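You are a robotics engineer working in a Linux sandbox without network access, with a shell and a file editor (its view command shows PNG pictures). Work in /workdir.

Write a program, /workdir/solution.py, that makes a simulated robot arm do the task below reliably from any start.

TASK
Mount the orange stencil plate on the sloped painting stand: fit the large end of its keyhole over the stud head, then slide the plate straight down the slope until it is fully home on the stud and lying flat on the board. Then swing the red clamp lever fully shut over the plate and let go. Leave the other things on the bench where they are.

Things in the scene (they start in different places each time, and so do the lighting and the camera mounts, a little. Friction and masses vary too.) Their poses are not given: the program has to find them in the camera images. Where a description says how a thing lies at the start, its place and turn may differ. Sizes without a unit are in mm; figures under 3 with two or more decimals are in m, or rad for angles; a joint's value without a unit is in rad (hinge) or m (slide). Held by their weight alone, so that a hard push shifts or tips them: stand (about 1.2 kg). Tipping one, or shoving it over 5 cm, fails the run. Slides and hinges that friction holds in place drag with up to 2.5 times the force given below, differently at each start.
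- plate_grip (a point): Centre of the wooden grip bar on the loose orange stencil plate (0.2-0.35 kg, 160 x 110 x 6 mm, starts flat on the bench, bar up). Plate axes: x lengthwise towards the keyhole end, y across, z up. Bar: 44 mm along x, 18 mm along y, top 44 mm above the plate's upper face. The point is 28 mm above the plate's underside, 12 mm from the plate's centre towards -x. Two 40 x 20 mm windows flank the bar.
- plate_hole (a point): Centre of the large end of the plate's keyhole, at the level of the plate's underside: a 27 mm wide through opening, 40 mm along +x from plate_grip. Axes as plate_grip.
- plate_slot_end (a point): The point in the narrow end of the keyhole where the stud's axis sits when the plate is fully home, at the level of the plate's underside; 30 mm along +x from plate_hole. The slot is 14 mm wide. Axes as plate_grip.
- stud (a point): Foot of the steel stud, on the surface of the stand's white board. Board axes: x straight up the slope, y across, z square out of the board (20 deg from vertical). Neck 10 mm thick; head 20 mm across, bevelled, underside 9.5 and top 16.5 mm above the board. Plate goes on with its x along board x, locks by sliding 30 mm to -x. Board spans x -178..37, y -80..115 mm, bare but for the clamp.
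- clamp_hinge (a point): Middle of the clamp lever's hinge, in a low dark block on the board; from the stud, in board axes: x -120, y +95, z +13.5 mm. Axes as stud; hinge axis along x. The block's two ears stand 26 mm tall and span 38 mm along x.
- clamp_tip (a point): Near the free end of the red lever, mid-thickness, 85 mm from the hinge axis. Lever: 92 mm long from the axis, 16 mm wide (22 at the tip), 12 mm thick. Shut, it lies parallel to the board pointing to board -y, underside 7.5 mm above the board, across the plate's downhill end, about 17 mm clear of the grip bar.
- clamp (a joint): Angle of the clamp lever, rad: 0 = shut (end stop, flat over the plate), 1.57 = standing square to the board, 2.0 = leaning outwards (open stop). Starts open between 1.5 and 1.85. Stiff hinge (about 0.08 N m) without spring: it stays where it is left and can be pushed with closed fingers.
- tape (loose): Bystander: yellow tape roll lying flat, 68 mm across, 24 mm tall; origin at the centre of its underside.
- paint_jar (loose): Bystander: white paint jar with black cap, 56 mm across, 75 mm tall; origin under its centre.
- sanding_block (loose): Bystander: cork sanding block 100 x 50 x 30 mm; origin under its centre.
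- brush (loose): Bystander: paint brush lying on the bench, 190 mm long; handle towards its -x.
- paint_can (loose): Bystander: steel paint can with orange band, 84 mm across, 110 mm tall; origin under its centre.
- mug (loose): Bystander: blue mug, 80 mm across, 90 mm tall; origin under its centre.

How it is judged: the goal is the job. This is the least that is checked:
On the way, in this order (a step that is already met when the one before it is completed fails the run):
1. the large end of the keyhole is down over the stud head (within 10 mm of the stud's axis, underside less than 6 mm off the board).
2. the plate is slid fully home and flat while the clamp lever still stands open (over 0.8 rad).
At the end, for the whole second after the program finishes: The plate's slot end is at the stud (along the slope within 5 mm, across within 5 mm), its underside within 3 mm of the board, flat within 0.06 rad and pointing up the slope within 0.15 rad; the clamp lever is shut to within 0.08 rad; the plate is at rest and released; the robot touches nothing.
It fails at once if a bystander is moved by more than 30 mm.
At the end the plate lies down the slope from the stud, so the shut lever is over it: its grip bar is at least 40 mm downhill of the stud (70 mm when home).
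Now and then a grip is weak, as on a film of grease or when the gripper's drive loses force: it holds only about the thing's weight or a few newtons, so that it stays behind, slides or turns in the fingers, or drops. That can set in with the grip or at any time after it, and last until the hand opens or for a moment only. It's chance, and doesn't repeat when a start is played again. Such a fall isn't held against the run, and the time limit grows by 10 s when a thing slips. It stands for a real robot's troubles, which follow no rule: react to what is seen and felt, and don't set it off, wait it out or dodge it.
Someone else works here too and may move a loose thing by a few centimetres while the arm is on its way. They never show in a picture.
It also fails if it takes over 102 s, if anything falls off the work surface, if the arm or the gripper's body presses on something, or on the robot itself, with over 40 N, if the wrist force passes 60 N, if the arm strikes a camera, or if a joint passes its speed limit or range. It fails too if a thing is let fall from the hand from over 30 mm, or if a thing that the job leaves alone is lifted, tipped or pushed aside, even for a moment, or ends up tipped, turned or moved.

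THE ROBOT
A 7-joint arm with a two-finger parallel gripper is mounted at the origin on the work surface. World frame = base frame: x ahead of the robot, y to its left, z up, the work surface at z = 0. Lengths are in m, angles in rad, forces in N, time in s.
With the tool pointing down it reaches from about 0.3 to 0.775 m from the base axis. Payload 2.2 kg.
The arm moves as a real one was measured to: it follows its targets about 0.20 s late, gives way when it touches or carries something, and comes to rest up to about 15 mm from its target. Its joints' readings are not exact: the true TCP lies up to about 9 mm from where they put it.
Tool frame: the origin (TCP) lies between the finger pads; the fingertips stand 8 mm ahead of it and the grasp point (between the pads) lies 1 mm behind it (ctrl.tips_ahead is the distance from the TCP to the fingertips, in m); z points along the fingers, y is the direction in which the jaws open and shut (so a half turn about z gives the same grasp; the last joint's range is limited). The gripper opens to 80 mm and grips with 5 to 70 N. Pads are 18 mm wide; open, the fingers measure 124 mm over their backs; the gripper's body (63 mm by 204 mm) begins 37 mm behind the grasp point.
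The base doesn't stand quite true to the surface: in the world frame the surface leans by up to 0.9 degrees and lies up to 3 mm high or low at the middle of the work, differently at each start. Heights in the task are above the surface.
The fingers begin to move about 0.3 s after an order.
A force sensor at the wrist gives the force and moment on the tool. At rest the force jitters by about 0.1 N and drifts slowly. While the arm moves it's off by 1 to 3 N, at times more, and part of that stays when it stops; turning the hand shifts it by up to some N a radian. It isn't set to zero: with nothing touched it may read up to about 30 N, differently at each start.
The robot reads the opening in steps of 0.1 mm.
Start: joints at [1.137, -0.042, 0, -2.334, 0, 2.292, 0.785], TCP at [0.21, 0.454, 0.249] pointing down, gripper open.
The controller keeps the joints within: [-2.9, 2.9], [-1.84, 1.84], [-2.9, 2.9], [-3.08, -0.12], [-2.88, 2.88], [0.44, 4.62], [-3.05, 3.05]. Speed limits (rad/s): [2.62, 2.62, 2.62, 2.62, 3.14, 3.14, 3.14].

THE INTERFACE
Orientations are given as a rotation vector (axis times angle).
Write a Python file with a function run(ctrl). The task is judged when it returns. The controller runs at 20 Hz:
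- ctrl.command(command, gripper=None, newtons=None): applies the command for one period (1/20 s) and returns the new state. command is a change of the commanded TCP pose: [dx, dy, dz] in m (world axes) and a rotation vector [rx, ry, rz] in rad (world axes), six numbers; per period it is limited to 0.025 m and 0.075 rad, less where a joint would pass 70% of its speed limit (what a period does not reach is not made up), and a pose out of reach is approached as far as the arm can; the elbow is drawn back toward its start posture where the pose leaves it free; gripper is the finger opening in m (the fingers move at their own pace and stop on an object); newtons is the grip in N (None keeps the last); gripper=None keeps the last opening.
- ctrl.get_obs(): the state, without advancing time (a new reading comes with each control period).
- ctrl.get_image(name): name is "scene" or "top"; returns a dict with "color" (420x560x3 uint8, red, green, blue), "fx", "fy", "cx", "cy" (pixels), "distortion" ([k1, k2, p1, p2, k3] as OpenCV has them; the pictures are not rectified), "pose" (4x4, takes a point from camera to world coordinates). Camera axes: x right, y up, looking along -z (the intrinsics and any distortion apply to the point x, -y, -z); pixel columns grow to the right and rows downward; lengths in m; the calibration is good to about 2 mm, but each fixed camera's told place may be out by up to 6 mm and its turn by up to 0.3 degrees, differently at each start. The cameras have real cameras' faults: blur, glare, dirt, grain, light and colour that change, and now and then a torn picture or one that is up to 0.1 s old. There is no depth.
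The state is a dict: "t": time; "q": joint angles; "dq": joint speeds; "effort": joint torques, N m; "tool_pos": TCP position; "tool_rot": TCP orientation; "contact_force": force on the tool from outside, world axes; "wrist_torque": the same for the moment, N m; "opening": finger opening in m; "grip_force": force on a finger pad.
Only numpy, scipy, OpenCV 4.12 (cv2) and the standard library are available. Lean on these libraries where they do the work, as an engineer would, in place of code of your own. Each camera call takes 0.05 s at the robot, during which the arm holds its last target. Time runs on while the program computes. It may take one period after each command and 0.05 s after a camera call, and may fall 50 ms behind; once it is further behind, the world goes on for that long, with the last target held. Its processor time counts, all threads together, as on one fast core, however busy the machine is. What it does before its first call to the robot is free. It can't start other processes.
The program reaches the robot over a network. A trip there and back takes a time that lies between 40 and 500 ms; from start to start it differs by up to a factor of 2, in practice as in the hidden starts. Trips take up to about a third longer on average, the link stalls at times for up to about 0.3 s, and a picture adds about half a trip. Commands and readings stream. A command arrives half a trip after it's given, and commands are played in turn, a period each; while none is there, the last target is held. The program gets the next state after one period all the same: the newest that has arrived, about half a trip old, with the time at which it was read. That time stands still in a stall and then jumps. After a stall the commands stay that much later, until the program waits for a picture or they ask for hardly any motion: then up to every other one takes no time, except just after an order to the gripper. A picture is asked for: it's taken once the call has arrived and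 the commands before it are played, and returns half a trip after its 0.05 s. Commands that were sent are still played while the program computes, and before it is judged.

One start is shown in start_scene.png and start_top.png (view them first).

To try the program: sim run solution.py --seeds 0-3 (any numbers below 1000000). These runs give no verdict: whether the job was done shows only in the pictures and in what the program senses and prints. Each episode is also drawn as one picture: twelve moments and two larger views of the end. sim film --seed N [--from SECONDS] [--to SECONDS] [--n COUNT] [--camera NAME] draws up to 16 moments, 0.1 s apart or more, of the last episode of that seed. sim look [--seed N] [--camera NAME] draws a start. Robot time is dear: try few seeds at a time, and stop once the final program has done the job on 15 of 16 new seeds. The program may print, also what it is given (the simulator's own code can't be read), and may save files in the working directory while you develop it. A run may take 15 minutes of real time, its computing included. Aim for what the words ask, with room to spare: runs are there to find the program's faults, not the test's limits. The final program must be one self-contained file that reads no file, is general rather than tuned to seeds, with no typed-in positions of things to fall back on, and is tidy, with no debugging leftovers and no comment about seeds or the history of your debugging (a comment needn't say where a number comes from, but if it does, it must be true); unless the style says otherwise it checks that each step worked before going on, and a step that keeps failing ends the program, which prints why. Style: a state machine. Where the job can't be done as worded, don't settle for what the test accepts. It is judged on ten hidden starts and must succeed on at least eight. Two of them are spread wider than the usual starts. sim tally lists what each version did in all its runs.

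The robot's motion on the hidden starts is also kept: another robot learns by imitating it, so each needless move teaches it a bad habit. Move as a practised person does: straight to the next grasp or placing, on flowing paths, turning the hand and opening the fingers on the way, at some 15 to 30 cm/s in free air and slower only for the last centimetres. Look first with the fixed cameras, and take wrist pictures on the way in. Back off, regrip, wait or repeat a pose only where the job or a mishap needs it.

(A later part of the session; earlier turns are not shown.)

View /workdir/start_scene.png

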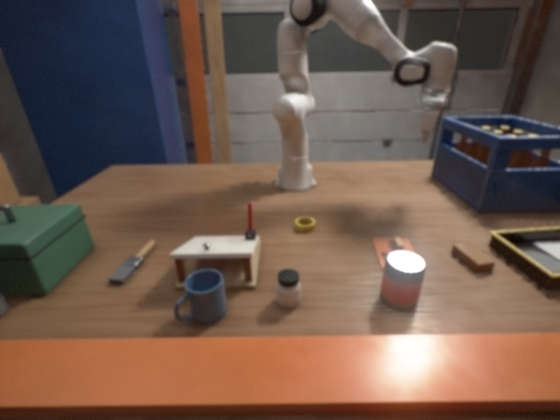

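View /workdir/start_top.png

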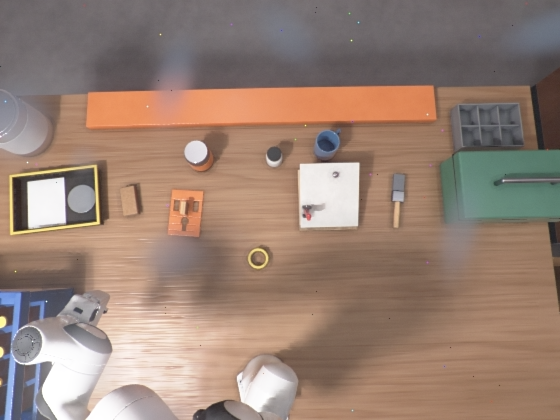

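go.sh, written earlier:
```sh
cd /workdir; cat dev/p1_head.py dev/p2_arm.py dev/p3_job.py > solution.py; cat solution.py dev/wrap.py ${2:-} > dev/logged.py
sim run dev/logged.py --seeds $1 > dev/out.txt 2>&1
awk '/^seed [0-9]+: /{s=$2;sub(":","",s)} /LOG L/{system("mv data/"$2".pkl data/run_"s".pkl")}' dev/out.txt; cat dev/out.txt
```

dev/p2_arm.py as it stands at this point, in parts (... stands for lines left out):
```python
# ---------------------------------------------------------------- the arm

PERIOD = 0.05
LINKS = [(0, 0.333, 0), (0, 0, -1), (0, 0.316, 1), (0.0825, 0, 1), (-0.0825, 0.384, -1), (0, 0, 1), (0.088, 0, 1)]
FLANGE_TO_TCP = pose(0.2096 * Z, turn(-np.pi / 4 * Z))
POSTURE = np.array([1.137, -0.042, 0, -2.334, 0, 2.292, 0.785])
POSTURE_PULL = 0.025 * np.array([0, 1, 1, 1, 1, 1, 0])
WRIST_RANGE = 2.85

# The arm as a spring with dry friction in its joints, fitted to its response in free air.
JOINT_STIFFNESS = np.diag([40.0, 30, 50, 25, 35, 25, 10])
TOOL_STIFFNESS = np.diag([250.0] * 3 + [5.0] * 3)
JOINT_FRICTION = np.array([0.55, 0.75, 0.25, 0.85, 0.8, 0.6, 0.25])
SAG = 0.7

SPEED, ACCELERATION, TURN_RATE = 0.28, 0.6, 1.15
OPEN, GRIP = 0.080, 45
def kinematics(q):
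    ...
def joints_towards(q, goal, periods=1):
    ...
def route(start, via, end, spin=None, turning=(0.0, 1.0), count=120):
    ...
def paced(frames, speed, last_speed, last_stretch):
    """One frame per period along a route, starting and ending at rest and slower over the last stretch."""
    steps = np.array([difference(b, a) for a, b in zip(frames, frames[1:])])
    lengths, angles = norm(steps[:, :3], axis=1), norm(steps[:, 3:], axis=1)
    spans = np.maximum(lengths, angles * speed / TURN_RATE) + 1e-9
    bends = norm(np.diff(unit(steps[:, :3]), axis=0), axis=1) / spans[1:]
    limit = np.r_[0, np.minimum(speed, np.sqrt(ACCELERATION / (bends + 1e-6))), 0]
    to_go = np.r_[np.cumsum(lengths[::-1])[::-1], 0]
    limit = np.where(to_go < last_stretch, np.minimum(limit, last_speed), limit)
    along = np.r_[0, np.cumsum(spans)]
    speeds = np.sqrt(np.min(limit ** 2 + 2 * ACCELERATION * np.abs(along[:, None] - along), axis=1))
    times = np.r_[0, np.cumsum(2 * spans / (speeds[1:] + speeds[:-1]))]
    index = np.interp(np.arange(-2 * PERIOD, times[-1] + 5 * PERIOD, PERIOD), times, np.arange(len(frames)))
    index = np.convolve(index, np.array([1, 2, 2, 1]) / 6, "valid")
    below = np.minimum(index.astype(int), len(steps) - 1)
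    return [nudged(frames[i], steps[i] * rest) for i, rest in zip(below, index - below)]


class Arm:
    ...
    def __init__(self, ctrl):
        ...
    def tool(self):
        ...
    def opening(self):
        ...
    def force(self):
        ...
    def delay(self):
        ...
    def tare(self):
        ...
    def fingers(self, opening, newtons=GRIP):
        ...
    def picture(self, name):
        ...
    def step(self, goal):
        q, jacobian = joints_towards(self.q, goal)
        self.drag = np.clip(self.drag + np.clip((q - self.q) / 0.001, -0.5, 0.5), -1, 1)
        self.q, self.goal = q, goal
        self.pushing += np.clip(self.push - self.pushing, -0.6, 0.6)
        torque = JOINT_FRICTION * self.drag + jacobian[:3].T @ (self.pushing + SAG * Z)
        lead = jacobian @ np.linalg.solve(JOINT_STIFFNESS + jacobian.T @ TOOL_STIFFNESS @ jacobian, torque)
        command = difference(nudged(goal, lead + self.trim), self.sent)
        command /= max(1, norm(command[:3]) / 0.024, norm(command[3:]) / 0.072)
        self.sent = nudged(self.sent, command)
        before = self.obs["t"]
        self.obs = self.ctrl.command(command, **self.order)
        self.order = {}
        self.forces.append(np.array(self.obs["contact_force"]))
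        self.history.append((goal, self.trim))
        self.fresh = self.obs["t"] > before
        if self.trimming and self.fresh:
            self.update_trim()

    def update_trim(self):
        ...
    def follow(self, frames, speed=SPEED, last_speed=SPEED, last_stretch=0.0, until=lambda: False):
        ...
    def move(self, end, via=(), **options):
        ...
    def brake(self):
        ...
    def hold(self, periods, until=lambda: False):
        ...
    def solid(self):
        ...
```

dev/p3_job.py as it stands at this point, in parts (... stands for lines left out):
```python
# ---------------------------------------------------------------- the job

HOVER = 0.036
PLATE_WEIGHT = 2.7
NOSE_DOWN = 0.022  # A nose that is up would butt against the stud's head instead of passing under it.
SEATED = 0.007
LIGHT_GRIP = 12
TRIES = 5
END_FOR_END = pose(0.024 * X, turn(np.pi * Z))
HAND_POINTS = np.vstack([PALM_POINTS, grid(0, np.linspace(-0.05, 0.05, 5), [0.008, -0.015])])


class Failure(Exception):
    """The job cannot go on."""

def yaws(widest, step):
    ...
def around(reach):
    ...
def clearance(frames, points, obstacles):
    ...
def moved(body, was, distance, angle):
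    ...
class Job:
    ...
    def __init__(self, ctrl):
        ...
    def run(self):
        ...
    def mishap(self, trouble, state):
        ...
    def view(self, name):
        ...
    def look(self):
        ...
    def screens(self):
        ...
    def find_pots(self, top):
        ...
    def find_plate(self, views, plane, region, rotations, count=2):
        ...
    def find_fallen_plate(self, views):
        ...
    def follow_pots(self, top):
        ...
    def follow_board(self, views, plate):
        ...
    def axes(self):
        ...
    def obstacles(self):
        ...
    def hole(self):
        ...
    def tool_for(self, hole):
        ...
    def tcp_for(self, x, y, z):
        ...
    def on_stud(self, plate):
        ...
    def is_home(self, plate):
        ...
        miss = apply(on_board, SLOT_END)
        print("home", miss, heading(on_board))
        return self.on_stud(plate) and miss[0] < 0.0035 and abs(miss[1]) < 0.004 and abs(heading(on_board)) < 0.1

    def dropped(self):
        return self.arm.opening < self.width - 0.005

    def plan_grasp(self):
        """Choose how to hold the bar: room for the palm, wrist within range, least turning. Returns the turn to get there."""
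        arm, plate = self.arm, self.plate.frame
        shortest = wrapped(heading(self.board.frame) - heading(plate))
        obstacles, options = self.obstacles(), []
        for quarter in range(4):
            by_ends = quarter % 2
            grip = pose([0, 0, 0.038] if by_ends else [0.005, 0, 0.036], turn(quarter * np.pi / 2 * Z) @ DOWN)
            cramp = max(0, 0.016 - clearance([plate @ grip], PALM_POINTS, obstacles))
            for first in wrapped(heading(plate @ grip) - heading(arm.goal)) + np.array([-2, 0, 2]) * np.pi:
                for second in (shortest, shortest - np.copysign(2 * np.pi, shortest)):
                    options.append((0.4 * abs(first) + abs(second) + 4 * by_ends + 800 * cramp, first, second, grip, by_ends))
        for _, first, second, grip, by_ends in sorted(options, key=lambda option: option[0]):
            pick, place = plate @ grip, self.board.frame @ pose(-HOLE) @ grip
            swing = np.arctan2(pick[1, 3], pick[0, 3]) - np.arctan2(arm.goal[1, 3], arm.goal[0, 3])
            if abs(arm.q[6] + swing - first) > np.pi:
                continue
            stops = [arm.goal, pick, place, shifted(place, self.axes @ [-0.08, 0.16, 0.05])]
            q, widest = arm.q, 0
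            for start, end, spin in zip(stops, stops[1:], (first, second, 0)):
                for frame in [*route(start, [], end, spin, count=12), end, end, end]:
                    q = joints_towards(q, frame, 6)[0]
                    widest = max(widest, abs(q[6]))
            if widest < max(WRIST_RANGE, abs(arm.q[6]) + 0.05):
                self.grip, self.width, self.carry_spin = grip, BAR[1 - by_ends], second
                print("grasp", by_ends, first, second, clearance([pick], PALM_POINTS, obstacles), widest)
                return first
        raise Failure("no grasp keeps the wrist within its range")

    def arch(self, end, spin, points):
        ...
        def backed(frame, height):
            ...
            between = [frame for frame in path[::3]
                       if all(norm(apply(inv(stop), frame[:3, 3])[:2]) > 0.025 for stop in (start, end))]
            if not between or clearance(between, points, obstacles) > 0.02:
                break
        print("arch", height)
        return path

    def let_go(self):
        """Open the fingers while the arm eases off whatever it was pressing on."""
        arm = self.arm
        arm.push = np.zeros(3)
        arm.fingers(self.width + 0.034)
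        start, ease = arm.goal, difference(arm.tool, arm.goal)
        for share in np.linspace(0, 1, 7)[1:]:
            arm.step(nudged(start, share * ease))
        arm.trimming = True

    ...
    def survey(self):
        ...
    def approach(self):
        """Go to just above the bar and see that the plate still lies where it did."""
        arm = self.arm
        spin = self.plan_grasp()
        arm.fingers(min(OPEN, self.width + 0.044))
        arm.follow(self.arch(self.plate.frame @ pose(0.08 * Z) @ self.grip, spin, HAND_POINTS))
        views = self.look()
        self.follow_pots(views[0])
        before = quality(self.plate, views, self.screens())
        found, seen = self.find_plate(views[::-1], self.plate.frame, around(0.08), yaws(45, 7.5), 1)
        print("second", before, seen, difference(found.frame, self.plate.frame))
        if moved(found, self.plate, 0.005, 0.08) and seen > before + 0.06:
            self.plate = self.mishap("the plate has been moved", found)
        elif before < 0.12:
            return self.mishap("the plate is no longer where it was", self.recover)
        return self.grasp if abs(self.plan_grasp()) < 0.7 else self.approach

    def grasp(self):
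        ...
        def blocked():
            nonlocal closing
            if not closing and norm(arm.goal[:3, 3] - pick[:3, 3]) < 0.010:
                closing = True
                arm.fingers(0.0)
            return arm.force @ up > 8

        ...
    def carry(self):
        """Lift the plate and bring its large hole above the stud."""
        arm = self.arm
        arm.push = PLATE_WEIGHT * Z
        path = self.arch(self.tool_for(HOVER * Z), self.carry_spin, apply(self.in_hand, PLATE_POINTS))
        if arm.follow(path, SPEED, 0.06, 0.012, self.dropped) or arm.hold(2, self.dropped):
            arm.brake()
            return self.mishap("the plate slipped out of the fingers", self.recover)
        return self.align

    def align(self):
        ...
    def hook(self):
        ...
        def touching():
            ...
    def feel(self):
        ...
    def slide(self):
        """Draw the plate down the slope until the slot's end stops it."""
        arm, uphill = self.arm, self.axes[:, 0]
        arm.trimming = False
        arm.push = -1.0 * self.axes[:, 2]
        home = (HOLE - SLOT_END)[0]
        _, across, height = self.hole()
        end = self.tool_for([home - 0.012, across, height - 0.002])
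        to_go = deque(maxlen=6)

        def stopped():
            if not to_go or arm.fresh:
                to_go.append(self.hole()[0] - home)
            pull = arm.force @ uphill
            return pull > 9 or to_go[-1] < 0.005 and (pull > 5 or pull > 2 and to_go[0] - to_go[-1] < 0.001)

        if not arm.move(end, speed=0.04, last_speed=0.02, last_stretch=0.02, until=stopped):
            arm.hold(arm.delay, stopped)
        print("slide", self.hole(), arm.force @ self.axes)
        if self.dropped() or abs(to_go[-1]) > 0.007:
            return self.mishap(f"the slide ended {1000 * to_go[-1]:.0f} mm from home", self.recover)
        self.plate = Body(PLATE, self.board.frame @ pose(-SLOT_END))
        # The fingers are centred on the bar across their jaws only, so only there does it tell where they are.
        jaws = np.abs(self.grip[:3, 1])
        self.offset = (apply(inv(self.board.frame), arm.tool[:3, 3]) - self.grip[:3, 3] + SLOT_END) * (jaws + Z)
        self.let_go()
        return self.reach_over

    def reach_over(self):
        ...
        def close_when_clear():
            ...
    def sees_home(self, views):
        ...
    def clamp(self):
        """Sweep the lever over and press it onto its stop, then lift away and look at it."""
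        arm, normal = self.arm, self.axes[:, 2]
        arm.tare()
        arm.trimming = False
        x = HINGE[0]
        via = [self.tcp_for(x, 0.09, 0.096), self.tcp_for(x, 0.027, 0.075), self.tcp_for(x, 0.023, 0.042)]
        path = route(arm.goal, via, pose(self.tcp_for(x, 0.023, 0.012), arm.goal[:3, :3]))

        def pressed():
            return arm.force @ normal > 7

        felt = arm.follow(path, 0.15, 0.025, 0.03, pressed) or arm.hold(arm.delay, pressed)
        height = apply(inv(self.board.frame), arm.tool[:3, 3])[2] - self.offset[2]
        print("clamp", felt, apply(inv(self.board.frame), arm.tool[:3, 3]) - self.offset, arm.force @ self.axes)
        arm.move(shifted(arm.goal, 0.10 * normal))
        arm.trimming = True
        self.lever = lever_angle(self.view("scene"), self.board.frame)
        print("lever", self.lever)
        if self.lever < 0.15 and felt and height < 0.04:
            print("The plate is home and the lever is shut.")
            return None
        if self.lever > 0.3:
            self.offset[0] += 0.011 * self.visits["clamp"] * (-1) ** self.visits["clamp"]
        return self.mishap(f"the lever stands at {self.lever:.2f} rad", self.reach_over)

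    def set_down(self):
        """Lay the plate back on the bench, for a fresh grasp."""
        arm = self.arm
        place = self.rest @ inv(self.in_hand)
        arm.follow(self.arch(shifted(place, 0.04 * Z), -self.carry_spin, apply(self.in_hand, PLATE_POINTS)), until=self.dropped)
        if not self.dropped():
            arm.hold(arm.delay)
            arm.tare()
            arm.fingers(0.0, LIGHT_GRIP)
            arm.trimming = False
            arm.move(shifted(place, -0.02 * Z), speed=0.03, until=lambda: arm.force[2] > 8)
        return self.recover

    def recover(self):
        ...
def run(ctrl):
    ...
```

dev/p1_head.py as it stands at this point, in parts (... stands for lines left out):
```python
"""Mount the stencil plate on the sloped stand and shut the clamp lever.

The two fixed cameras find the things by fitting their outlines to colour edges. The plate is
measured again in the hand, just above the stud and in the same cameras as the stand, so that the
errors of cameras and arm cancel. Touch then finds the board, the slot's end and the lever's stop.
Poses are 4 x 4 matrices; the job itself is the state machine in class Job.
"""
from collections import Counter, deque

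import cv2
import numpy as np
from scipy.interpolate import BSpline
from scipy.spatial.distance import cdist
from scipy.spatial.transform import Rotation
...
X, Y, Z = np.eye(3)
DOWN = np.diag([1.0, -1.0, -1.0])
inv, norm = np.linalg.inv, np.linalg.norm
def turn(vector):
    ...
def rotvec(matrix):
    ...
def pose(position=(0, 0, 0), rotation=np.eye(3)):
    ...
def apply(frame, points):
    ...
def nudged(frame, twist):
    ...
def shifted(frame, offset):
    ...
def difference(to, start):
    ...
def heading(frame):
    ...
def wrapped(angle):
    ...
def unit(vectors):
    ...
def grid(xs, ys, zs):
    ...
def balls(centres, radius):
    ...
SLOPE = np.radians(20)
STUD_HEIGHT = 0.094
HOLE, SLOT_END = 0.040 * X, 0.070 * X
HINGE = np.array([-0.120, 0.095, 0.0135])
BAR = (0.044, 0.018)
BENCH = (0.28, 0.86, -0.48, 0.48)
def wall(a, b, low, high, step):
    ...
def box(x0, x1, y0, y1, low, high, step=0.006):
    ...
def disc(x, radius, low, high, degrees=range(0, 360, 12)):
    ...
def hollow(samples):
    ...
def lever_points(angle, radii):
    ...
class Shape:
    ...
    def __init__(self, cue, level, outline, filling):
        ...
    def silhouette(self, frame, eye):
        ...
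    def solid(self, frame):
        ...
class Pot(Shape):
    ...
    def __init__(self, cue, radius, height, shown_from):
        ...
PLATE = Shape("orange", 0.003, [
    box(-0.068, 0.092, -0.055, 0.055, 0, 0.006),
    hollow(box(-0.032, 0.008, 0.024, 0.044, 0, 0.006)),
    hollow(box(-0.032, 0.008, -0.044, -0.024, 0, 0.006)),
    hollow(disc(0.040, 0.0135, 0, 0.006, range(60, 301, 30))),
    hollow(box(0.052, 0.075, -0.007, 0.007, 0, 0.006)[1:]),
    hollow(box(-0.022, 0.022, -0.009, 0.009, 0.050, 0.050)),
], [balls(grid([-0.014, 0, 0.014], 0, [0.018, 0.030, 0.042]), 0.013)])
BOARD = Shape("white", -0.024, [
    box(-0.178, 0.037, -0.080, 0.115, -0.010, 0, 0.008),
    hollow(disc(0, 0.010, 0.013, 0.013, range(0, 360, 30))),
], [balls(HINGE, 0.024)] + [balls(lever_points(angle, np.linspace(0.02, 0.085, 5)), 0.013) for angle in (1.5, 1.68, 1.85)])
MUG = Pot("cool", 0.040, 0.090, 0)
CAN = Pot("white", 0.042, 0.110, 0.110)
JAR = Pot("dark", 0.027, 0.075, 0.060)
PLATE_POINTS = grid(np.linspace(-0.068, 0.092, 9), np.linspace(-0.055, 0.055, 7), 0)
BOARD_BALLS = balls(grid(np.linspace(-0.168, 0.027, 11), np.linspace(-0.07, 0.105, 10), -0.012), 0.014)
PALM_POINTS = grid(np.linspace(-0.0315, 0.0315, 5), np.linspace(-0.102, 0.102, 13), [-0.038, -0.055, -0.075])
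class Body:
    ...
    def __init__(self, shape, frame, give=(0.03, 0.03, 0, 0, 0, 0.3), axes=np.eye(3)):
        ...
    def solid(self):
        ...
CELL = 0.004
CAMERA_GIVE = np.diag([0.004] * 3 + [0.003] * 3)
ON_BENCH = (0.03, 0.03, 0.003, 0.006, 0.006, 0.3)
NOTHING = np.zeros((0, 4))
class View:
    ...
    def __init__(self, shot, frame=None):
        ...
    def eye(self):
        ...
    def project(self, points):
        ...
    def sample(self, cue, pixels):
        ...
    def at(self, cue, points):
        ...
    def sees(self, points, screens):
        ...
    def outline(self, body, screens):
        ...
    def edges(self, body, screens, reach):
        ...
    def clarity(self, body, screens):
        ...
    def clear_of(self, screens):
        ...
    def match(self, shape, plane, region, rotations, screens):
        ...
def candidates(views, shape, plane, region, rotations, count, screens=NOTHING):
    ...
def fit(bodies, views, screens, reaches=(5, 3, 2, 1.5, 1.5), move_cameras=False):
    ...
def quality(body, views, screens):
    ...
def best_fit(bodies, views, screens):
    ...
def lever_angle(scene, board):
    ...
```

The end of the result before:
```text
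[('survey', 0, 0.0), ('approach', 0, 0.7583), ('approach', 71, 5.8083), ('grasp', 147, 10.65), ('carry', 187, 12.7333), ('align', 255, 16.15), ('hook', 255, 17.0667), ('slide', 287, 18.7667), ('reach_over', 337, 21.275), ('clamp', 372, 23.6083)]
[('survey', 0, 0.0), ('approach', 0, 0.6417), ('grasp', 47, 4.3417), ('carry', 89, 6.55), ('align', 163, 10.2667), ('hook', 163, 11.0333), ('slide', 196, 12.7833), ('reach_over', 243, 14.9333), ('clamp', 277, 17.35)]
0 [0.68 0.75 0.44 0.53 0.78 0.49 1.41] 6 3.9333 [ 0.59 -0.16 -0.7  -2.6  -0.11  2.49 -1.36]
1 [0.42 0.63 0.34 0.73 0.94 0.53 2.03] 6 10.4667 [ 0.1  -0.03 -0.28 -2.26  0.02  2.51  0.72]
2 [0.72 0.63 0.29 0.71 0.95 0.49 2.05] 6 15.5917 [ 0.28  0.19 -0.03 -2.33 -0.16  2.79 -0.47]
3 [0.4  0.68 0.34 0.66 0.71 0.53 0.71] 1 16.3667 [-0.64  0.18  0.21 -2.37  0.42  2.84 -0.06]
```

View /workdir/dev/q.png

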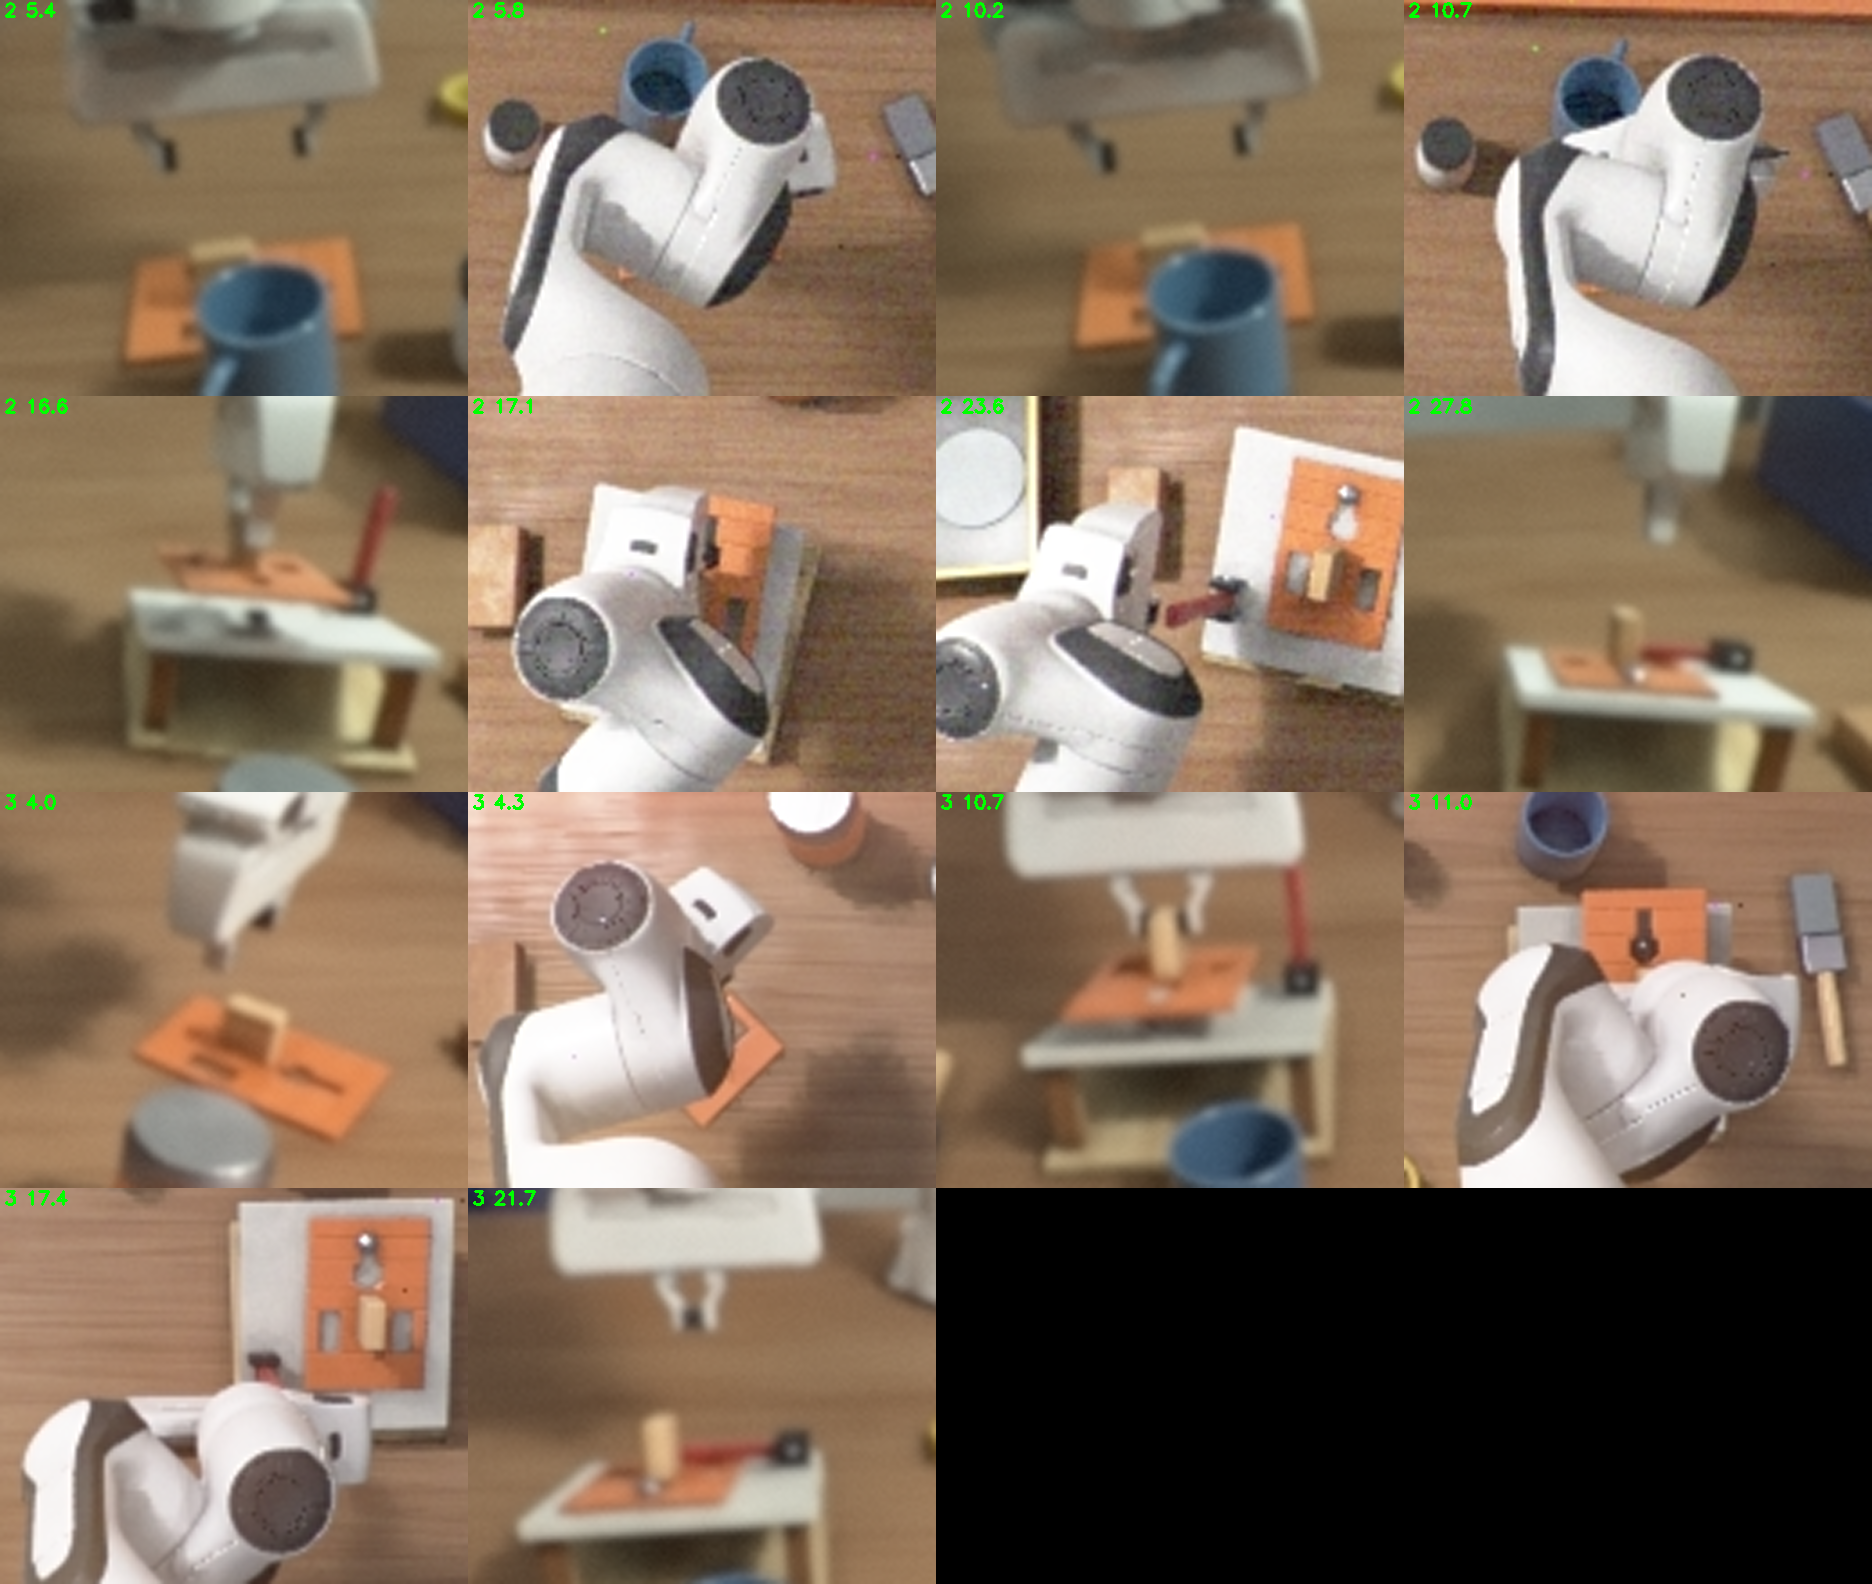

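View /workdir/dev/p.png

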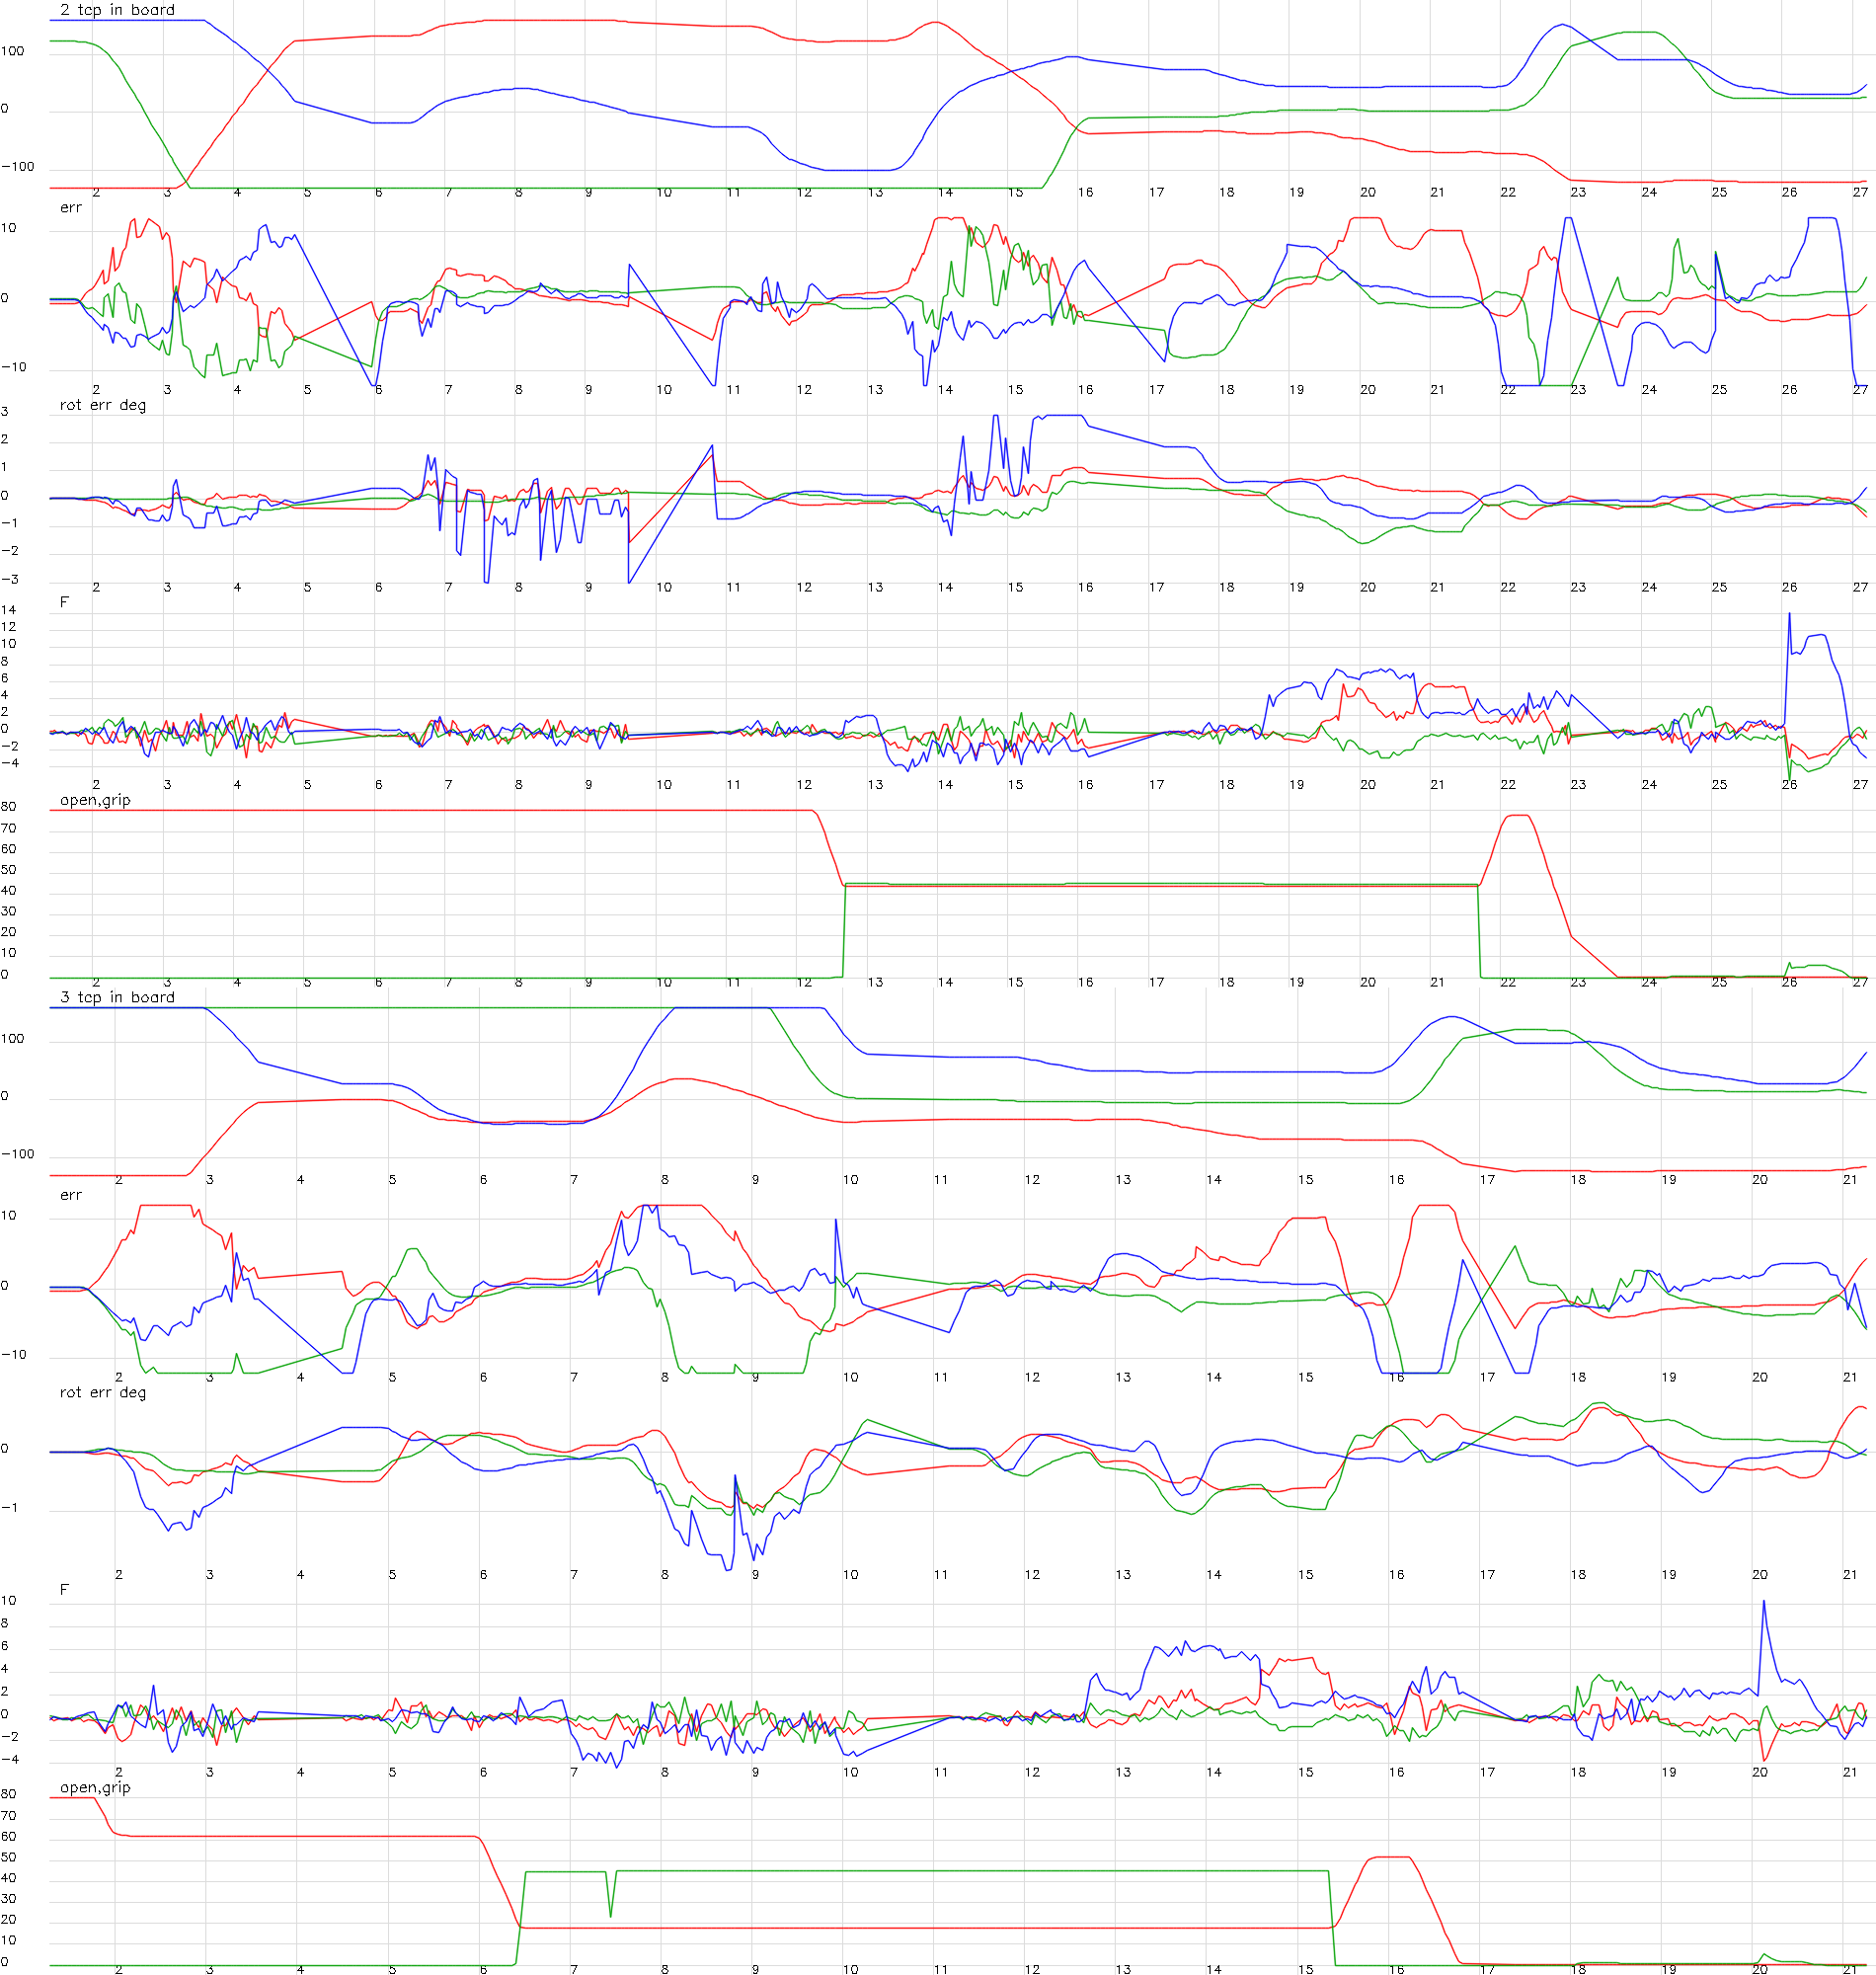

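```bash
cd /workdir; python - <<'E'
def sub(fn,*pairs):
    s=open(fn).read()
    for a,b in pairs:
        assert a in s,a
        s=s.replace(a,b)
    open(fn,'w').write(s)
sub('dev/p2_arm.py',
("WRIST_RANGE = 2.85\n","WRIST_RANGE = 2.9\nJOINT_STEP = 0.62 * PERIOD * np.array([2.62] * 4 + [3.14] * 3)  # Short of where the controller cuts a command.\n"),
("        command /= max(1, norm(command[:3]) / 0.024, norm(command[3:]) / 0.072)\n","        joint_step = np.linalg.lstsq(jacobian, command, rcond=None)[0]\n        command /= max(1, norm(command[:3]) / 0.024, norm(command[3:]) / 0.072, *np.abs(joint_step) / JOINT_STEP)\n"),
("    spans = np.maximum(lengths, angles * speed / TURN_RATE) + 1e-9\n","    wrist = np.abs(steps[:, 5] - np.diff(np.arctan2(frames[:, 1, 3], frames[:, 0, 3])))\n    spans = np.maximum(lengths, np.maximum(angles, 0.85 * wrist) * speed / TURN_RATE) + 1e-9\n"),
)
s=open('dev/p3_job.py').read()
a=s.index("    def plan_grasp");b=s.index("    def let_go")
s=s[:a]+'''    def room(self, grip):
        """The gap between the palm and the nearest tall thing at a grasp."""
        return clearance([self.plate.frame @ grip], PALM_POINTS, self.obstacles())

    def wrist_travel(self, grip, first, second):
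        """How far out the last joint goes if the hand turns by `first` to the grasp and by `second` to the stand."""
        start, pick, place = self.arm.goal, self.plate.frame @ grip, self.board.frame @ pose(-HOLE) @ grip
        swing = np.arctan2(pick[1, 3], pick[0, 3]) - np.arctan2(start[1, 3], start[0, 3])
        q, widest = self.arm.q, abs(self.arm.q[6] + swing - first) - 0.3
        if widest < WRIST_RANGE:
            stops = [start, pick, place, shifted(place, self.axes @ [-0.08, 0.16, 0.05])]
            for begin, end, spin in zip(stops, stops[1:], (first, second, 0)):
                for frame in [*route(begin, [], end, spin, count=12)[1:], end, end, end]:
                    q = joints_towards(q, frame, 6)[0]
                    widest = max(widest, abs(q[6]))
        return widest

    def plan_grasp(self):
        """Choose how to hold the bar: room for the palm, wrist within range, least turning. Returns the turn to get there."""
        plate = self.plate.frame
        shortest = wrapped(heading(self.board.frame) - heading(plate))
        options = []
        for quarter in range(4):
            by_ends = quarter % 2
            grip = pose([0, 0, 0.038] if by_ends else [0.005, 0, 0.036], turn(quarter * np.pi / 2 * Z) @ DOWN)
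            cost = 4 * by_ends + 800 * max(0, ROOM - self.room(grip))
            for first in wrapped(heading(plate @ grip) - heading(self.arm.goal)) + np.array([-2, 0, 2]) * np.pi:
                for second in (shortest, shortest - np.copysign(2 * np.pi, shortest)):
                    options.append((cost + 0.5 * abs(first) + abs(second), first, second, grip, by_ends))
        for _, first, second, grip, by_ends in sorted(options, key=lambda option: option[0]):
            if self.wrist_travel(grip, first, second) < max(WRIST_RANGE, abs(self.arm.q[6]) + 0.05):
                if self.room(grip) < 0:
                    break
                self.grip, self.width, self.carry_spin = grip, BAR[1 - by_ends], second
                print("grasp", by_ends, first, second, self.room(grip), self.wrist_travel(grip, first, second))
                return first
        raise Failure("no grasp has room for the hand and keeps the wrist within its range")

    def grasp_still_good(self):
        first = wrapped(heading(self.plate.frame @ self.grip) - heading(self.arm.goal))
        self.carry_spin += wrapped(heading(self.board.frame) - heading(self.plate.frame) - self.carry_spin)
        return self.room(self.grip) > 0.75 * ROOM and self.wrist_travel(self.grip, first, self.carry_spin) < WRIST_RANGE + 0.1

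    def arch(self, end, spin, points, asides=(0,)):
        """A low route that leaves and arrives along the fingers and keeps the points clear of the tall things.

        It may swing up the slope by one of the `asides` before it comes down.
        """
        start, obstacles = self.arm.goal, self.obstacles()

        def backed(frame, height):
            return frame[:3, 3] + frame[:3, 2] * (height - frame[2, 3]) / frame[2, 2]

        heights = np.arange(max(end[2, 3] + 0.05, min(start[2, 3] + 0.07, 0.2)), 0.35, 0.025)
        for height, aside in itertools.product(heights, asides):
            rising = height > start[2, 3] + 0.03
            via = [backed(start, (start[2, 3] + height) / 2), backed(start, height)] if rising else []
            middle = (start[:2, 3] + end[:2, 3]) / 2
            if norm(middle) < 0.38 and norm(middle - end[:2, 3]) > 0.15:
                via.append(np.r_[unit(middle) * 0.42, max(height, start[2, 3])])
            via.append(backed(end, height) + aside * self.axes[:, 0])
            path = route(start, via, end, spin, (0.15 * rising, 0.93))
            ends = min(clearance([stop], points, obstacles) for stop in (start, end))
            if clearance(path[::4], points, obstacles) > min(0.02, ends - 0.005):
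                break
        print("arch", height, aside, ends)
        return path

'''+s[b:]
open('dev/p3_job.py','w').write(s)
sub('dev/p3_job.py',
("LIGHT_GRIP = 12\n","LIGHT_GRIP = 12\nROOM = 0.016\n"),
("        return self.grasp if abs(self.plan_grasp()) < 0.7 else self.approach","        return self.grasp if self.grasp_still_good() or abs(self.plan_grasp()) < 0.7 else self.approach"),
("self.carry_spin, apply(self.in_hand, PLATE_POINTS))\n","self.carry_spin, apply(self.in_hand, PLATE_POINTS), (0, 0.03, 0.06))\n"),
("pick[:3, 3]) < 0.010:","pick[:3, 3]) < 0.018:"),
("* (jaws + Z)","* jaws"),
("            return arm.force @ normal > 7\n","            return arm.force @ normal > (7 if height() < 0.042 else 16)\n"),
("        def pressed():","        def height():\n            return apply(inv(self.board.frame), arm.tool[:3, 3])[2]\n\n        def pressed():"),
("        height = apply(inv(self.board.frame), arm.tool[:3, 3])[2] - self.offset[2]\n","        felt = felt and height() < 0.042\n"),
(" and felt and height < 0.04:"," and felt:"),
("self.tcp_for(x, 0.023, 0.012)","self.tcp_for(x, 0.023, 0.008)"),("0.15, 0.025, 0.03, pressed","0.15, 0.025, 0.032, pressed"),
)
sub('dev/p1_head.py',("from collections","import itertools\nfrom collections"))
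E
bash dev/go.sh 4-11 | grep -v -E "^    (board|seen|> |LOG)"
```

```text
seed 4: ran (22.61 s, 0.85 s of it while the program computed)
  peaks (forces smoothed over 0.04 s; joint_speed as a share of its limit): {'wrist_N': 15.57, 'joint_speed': 0.23}
  printed:
    survey 0.7245561845688545 1.7000000000000002 [0.6186 0.1858 0.0927] -0.2126514245979373 [ 0.5773 -0.1646  0.0038] -2.1388197833282088
    grasp 0 -0.13422957222691778 1.926168358730271 0.05556288652721231 1.3500099292225276
    arch 0.2 0 0.09224981203291034
    second 0.5505792882353825 0.54556116555201 [-0.0005 -0.0006 -0.0003 -0.0003  0.0004 -0.0045]
    grasped [ 0.0016 -0.0009  0.0009  0.0005 -0.0043  0.0014] 0.017685 44.916037917137146 [0.0815 0.2372 1.0352]
    arch 0.1999458200233849 0 0.02461515979955551
    align [-0.0073 -0.0025  0.0025  0.0026  0.0024 -0.0008] [np.float64(0.72), np.float64(0.38)] 0.4961761597175173 0.501426025982665 0.02956230802609591
    hook [0.0013 0.0004 0.0036] [-0.6623 -0.7759  3.2622]
    slide [-0.0311  0.0021  0.003 ] [5.0163 0.3324 2.378 ]
    home [-0.0005  0.001  -0.    ] 0.008032412308605909
    clamp True [-0.1208  0.0244  0.0302] [-2.4588 -2.4506  9.605 ]
    lever -0.01999999999999999
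    The plate is home and the lever is shut.
seed 5: ran (24.04 s, 0.84 s of it while the program computed)
  peaks (forces smoothed over 0.04 s; joint_speed as a share of its limit): {'wrist_N': 16.89, 'joint_speed': 0.47}
  printed:
    survey 0.7371701000337738 1.7600000000000002 [ 0.5346 -0.2416  0.0956] -0.10782807046627517 [0.6081 0.2297 0.0046] 1.3736180208264812
    grasp 0 0.23661534653118643 -1.4814460912927563 0.024116499073303932 0.6992323089450347
    arch 0.2 0 0.058516854001032445
    second 0.6808451002720141 0.681260609420073 [ 0.0008 -0.0001  0.0003 -0.0001 -0.0015 -0.0022]
    grasped [ 0.001   0.0001  0.0016  0.0077  0.0001 -0.002 ] 0.01782 44.750245213508606 [-0.8134 -0.6902  0.8984]
    arch 0.20156787040880736 0.06 0.02461515979955551
    align [-0.0055  0.0032  0.0005 -0.0002  0.0024  0.0046] [np.float64(0.74), np.float64(0.44)] 0.5532313798294382 0.5436248758015931 0.02291119234718667
    hook [0.0002 0.0001 0.0004] [-0.3015  0.0253 -0.0861]
    slide [-0.0305 -0.0004 -0.0051] [ 3.3499 -0.7033 -1.2927]
    home [-0.0043  0.0012 -0.    ] -0.021625571122413645
    clamp True [-0.1245  0.0201  0.0243] [-1.1739  0.0039  7.3722]
    lever -0.06
    The plate is home and the lever is shut.
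seed 6: ran (39.44 s, 9.05 s of it while the program computed)
  peaks (forces smoothed over 0.04 s; joint_speed as a share of its limit): {'wrist_N': 3.84, 'joint_speed': 0.37}
  printed:
    survey 0.7383937895746355 1.6000000000000003 [0.4896 0.1499 0.0948] -0.06152429816362747 [ 0.5199 -0.126  -0.0035] -2.761956369159645
    grasp 0 -0.7573616457937664 2.7004320709960172 0.08632953970690238 1.076099200748188
    arch 0.2 0 0.10178739719466387
    second 0.6514888750580283 0.6505991368304255 [0.0019 0.0003 0.0005 0.0013 0.0008 0.0081]
    grasped [ 0.0012 -0.0002  0.0013  0.0036 -0.0046 -0.004 ] 0.017685 44.89104866981506 [-0.4523  0.5691  1.8199]
    arch 0.2015069467251761 0 0.024615159799555524
    align [-0.0247 -0.0015 -0.0125  0.0001 -0.0013  0.0011] [np.float64(0.7), np.float64(0.12)] 0.2962021938475573 0.2615860809600264 0.33428410358772565
    hook [-0.0008 -0.0005  0.0005] [ 0.0633 -0.2671 -0.0719]
    slide [-0.038   0.0024 -0.0038] [ 1.134  -0.2     4.4173]
    16.3 s: the slide ended -8 mm from home
    fallen 0.15872574887854385 [140, 124]
    fallen 0.203447668659892 [0.4412 0.0128 0.0724] [-0.0187 -0.3506 -0.0529]
    21.6 s: the plate is not to be seen
    fallen 0.21912781261297878 [136, 115]
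    fallen 0.22387188690774903 [0.4991 0.0064 0.0962] [-0.5317  0.0166  2.999 ]
    25.6 s: the plate is not to be seen
    fallen 0.21718589517251455 [136, 116]
    fallen 0.2121919558072581 [0.52   0.0061 0.1043] [-0.5339  0.0281  3.0346]
    29.5 s: the plate is not to be seen
    fallen 0.18184371460856139 [137, 115]
    fallen 0.1981489431794985 [0.4919 0.0095 0.0916] [-0.5389  0.035   3.0573]
    33.5 s: the plate is not to be seen
    fallen 0.21197949754023632 [137, 114]
    fallen 0.2127030059203321 [0.4877 0.01   0.0898] [-0.5421  0.0392  3.0763]
    37.3 s: the plate is not to be seen
    Stopped: 'recover' was tried 5 times; the last trouble: the plate is not to be seen
seed 7: ran (22.92 s, 0.83 s of it while the program computed)
  peaks (forces smoothed over 0.04 s; joint_speed as a share of its limit): {'wrist_N': 14.03, 'joint_speed': 0.3}
  printed:
    survey 0.693855540193161 1.6600000000000001 [ 0.6421 -0.1754  0.0923] -0.13995714223065073 [0.4875 0.3465 0.0066] 0.5607666058034252
    grasp 0 -0.5762287183508992 -0.700723748034076 0.19700378457694187 0.9970427914106967
    arch 0.2 0 0.2063889364262491
    second 0.660837800968076 0.6621997914412975 [-0.0001  0.0001  0.      0.0001 -0.0008  0.0059]
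    grasped [-0.0007  0.0004  0.0011  0.0018  0.0018 -0.0008] 0.017685 44.9024623632431 [-0.1006  0.0815 -0.4643]
    arch 0.2493834198416352 0.06 0.024615159799555537
    align [ 0.0025  0.0034 -0.0009  0.0018 -0.0026 -0.0173] [np.float64(0.68), np.float64(0.48)] 0.5517837262916961 0.5545112902659379 -0.0067562276399789675
    hook [0.0015 0.     0.0009] [-0.427   0.4347  1.8965]
    slide [-0.0303 -0.0018 -0.0004] [ 5.5819 -0.8987  3.7377]
    home [-0.0012 -0.0021 -0.    ] 0.011040537320902594
    clamp True [-0.1233  0.023   0.0293] [-2.1939 -1.0564  8.4364]
    lever -0.01999999999999999
    The plate is home and the lever is shut.
seed 8: ran (23.74 s, 0.76 s of it while the program computed)
  peaks (forces smoothed over 0.04 s; joint_speed as a share of its limit): {'wrist_N': 13.28, 'joint_speed': 0.27}; upsets: ['plate was moved 16 mm at 4.3 s']
  printed:
    survey 0.6006310712011479 1.8800000000000003 [0.5542 0.2727 0.0948] 0.14236334926634228 [ 0.6074 -0.1151  0.0035] -2.3126378354802313
    grasp 0 -0.30803527299299116 2.455001184746573 0.015881949347827037 1.4967494317728067
    arch 0.2 0 0.07137191371556213
    second 0.24771740759862068 0.5475963174754344 [ 0.013   0.0161  0.0007  0.0004  0.0008 -0.0149]
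    5.4 s: the plate has been moved
    grasped [ 0.0011 -0.001   0.0006  0.0005 -0.0036 -0.0011] 0.01782 44.70633566379547 [-0.3067  0.1591  0.3895]
    arch 0.30128031021150703 0 0.016035412489462646
    align [-0.0079 -0.004  -0.0024  0.0011  0.0071 -0.0032] [np.float64(0.73), np.float64(0.5)] 0.5999537761624352 0.5759223874359833 0.03188719699311545
    hook [ 0.0001 -0.0003  0.0002] [ 0.3373  0.4746 -0.1485]
    slide [-0.0314  0.0001 -0.0028] [5.0603 0.6279 0.7599]
    home [-0.0011 -0.0017 -0.    ] 0.004972357607215224
    clamp True [-0.122   0.0218  0.0267] [-2.2748 -2.9251  8.5426]
    lever -0.1
    The plate is home and the lever is shut.
seed 9: ran (22.52 s, 0.89 s of it while the program computed)
  peaks (forces smoothed over 0.04 s; joint_speed as a share of its limit): {'wrist_N': 14.56, 'joint_speed': 0.45}; upsets: ['plate was moved 22 mm at 3.4 s']
  printed:
    survey 0.3182101203991598 1.6000000000000003 [ 0.547  -0.2584  0.0971] 0.14007024172043483 [0.5485 0.2342 0.0003] 2.2591994416597254
    grasp 0 1.1221933353438587 -2.1191291999392905 0.14644081238534287 1.1223759307848649
    arch 0.2 0 0.15582575682985206
    second 0.0822259174374819 0.5356036970964723 [-0.0161 -0.0113  0.0022 -0.0012  0.0002  0.0016]
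    4.5 s: the plate has been moved
    grasped [-0.      0.0014  0.0021  0.0036  0.0007 -0.0012] 0.017685 44.883883595466614 [ 0.1427 -0.1963  0.174 ]
    arch 0.2032926622036959 0.03 0.02461515979955555
    align [-0.0009  0.0065 -0.0081  0.0015  0.0018  0.0096] [np.float64(0.37), np.float64(0.5)] 0.4796732553299491 0.4398954815223014 0.01666368496067345
    hook [ 0.0031 -0.0024 -0.0001] [ 0.9665 -1.3028  0.3968]
    slide [-0.025  -0.003  -0.0056] [ 4.5748 -1.19    0.5813]
    home [-0.0001 -0.0011  0.    ] -0.017860974521247342
    clamp True [-0.1209  0.0241  0.0286] [-0.5816  2.149   8.4187]
    lever -0.039999999999999994
    The plate is home and the lever is shut.
seed 10: ran (22.96 s, 0.72 s of it while the program computed)
  peaks (forces smoothed over 0.04 s; joint_speed as a share of its limit): {'wrist_N': 12.72, 'joint_speed': 0.29}
  printed:
    survey 0.7346761793634049 1.9000000000000004 [0.6166 0.1849 0.0945] -0.18062022014268603 [ 0.5866 -0.2842 -0.0066] -1.87777109955078
    grasp 0 0.12682307312343744 1.6971508794080936 0.09631269079917887 1.3781778051098206
    arch 0.2 0 0.11607832002251998
    second 0.5895427016276706 0.591804925097119 [ 0.0012 -0.0001  0.0007 -0.0003  0.0004 -0.0027]
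    grasped [ 0.0011 -0.0007  0.0021 -0.0008 -0.004  -0.0012] 0.017685 44.913466572761536 [-0.6202  0.3071  1.1406]
    arch 0.20060344026202548 0 0.024615159799555524
    align [-0.0046  0.0011  0.0011  0.0009  0.0047 -0.0079] [np.float64(0.74), np.float64(0.31)] 0.45871879199537724 0.488987929827774 0.06001517149461625
    hook [ 0.0009 -0.0004  0.0006] [0.0165 0.3031 0.3043]
    slide [-0.0308  0.0002 -0.0058] [3.4604 1.2022 0.3253]
    home [-0.0022 -0.0017  0.    ] 0.007153375956282194
    clamp True [-0.1216  0.0253  0.0312] [-2.3898 -2.4649  8.0572]
    lever -0.1
    The plate is home and the lever is shut.
seed 11: ran (25.14 s, 0.81 s of it while the program computed)
  peaks (forces smoothed over 0.04 s; joint_speed as a share of its limit): {'wrist_N': 13.16, 'joint_speed': 0.41}
  printed:
    survey 0.5374329170654721 1.8400000000000003 [0.5534 0.311  0.0936] -0.23562877188791304 [ 0.3742 -0.2569  0.0015] -1.5703744256854453
    grasp 0 0.4342268750313636 1.3347456537975324 0.20147823897123524 1.970412699718073
    arch 0.2 0 0.17298378209884135
    second 0.49269547430514876 0.49305806887300885 [ 0.0006  0.      0.0002 -0.0011 -0.0019 -0.0066]
    grasped [ 0.0012 -0.0003  0.001   0.0011 -0.0041 -0.0008] 0.017685 44.927499890327454 [-0.9564  1.0315  2.3122]
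    arch 0.19924658189251054 0 0.02461515979955553
    align [-0.0109 -0.0044 -0.0031 -0.0027  0.0038 -0.0071] [np.float64(0.67), np.float64(0.41)] 0.512900890829015 0.4809460725446214 0.05872514147929292
    hook [-0.001   0.0018 -0.0002] [-0.8819  0.1054 -0.1953]
    slide [-0.0337  0.003  -0.0071] [3.6258 0.9861 1.18  ]
    home [-0.0011 -0.0027 -0.    ] 0.013270350351291002
    clamp True [-0.121   0.0258  0.0227] [ 0.5153 -2.6063  8.2592]
    lever -0.08
    The plate is home and the lever is shut.
seed 4 drawn, picture: /workdir/pics/film_31_4.png
seed 5 drawn, picture: /workdir/pics/film_31_5.png
seed 6 drawn, picture: /workdir/pics/film_31_6.png
seed 7 drawn, picture: /workdir/pics/film_31_7.png
seed 8 drawn, picture: /workdir/pics/film_31_8.png
seed 9 drawn, picture: /workdir/pics/film_31_9.png
seed 10 drawn, picture: /workdir/pics/film_31_10.png
seed 11 drawn, picture: /workdir/pics/film_31_11.png
8 run
```

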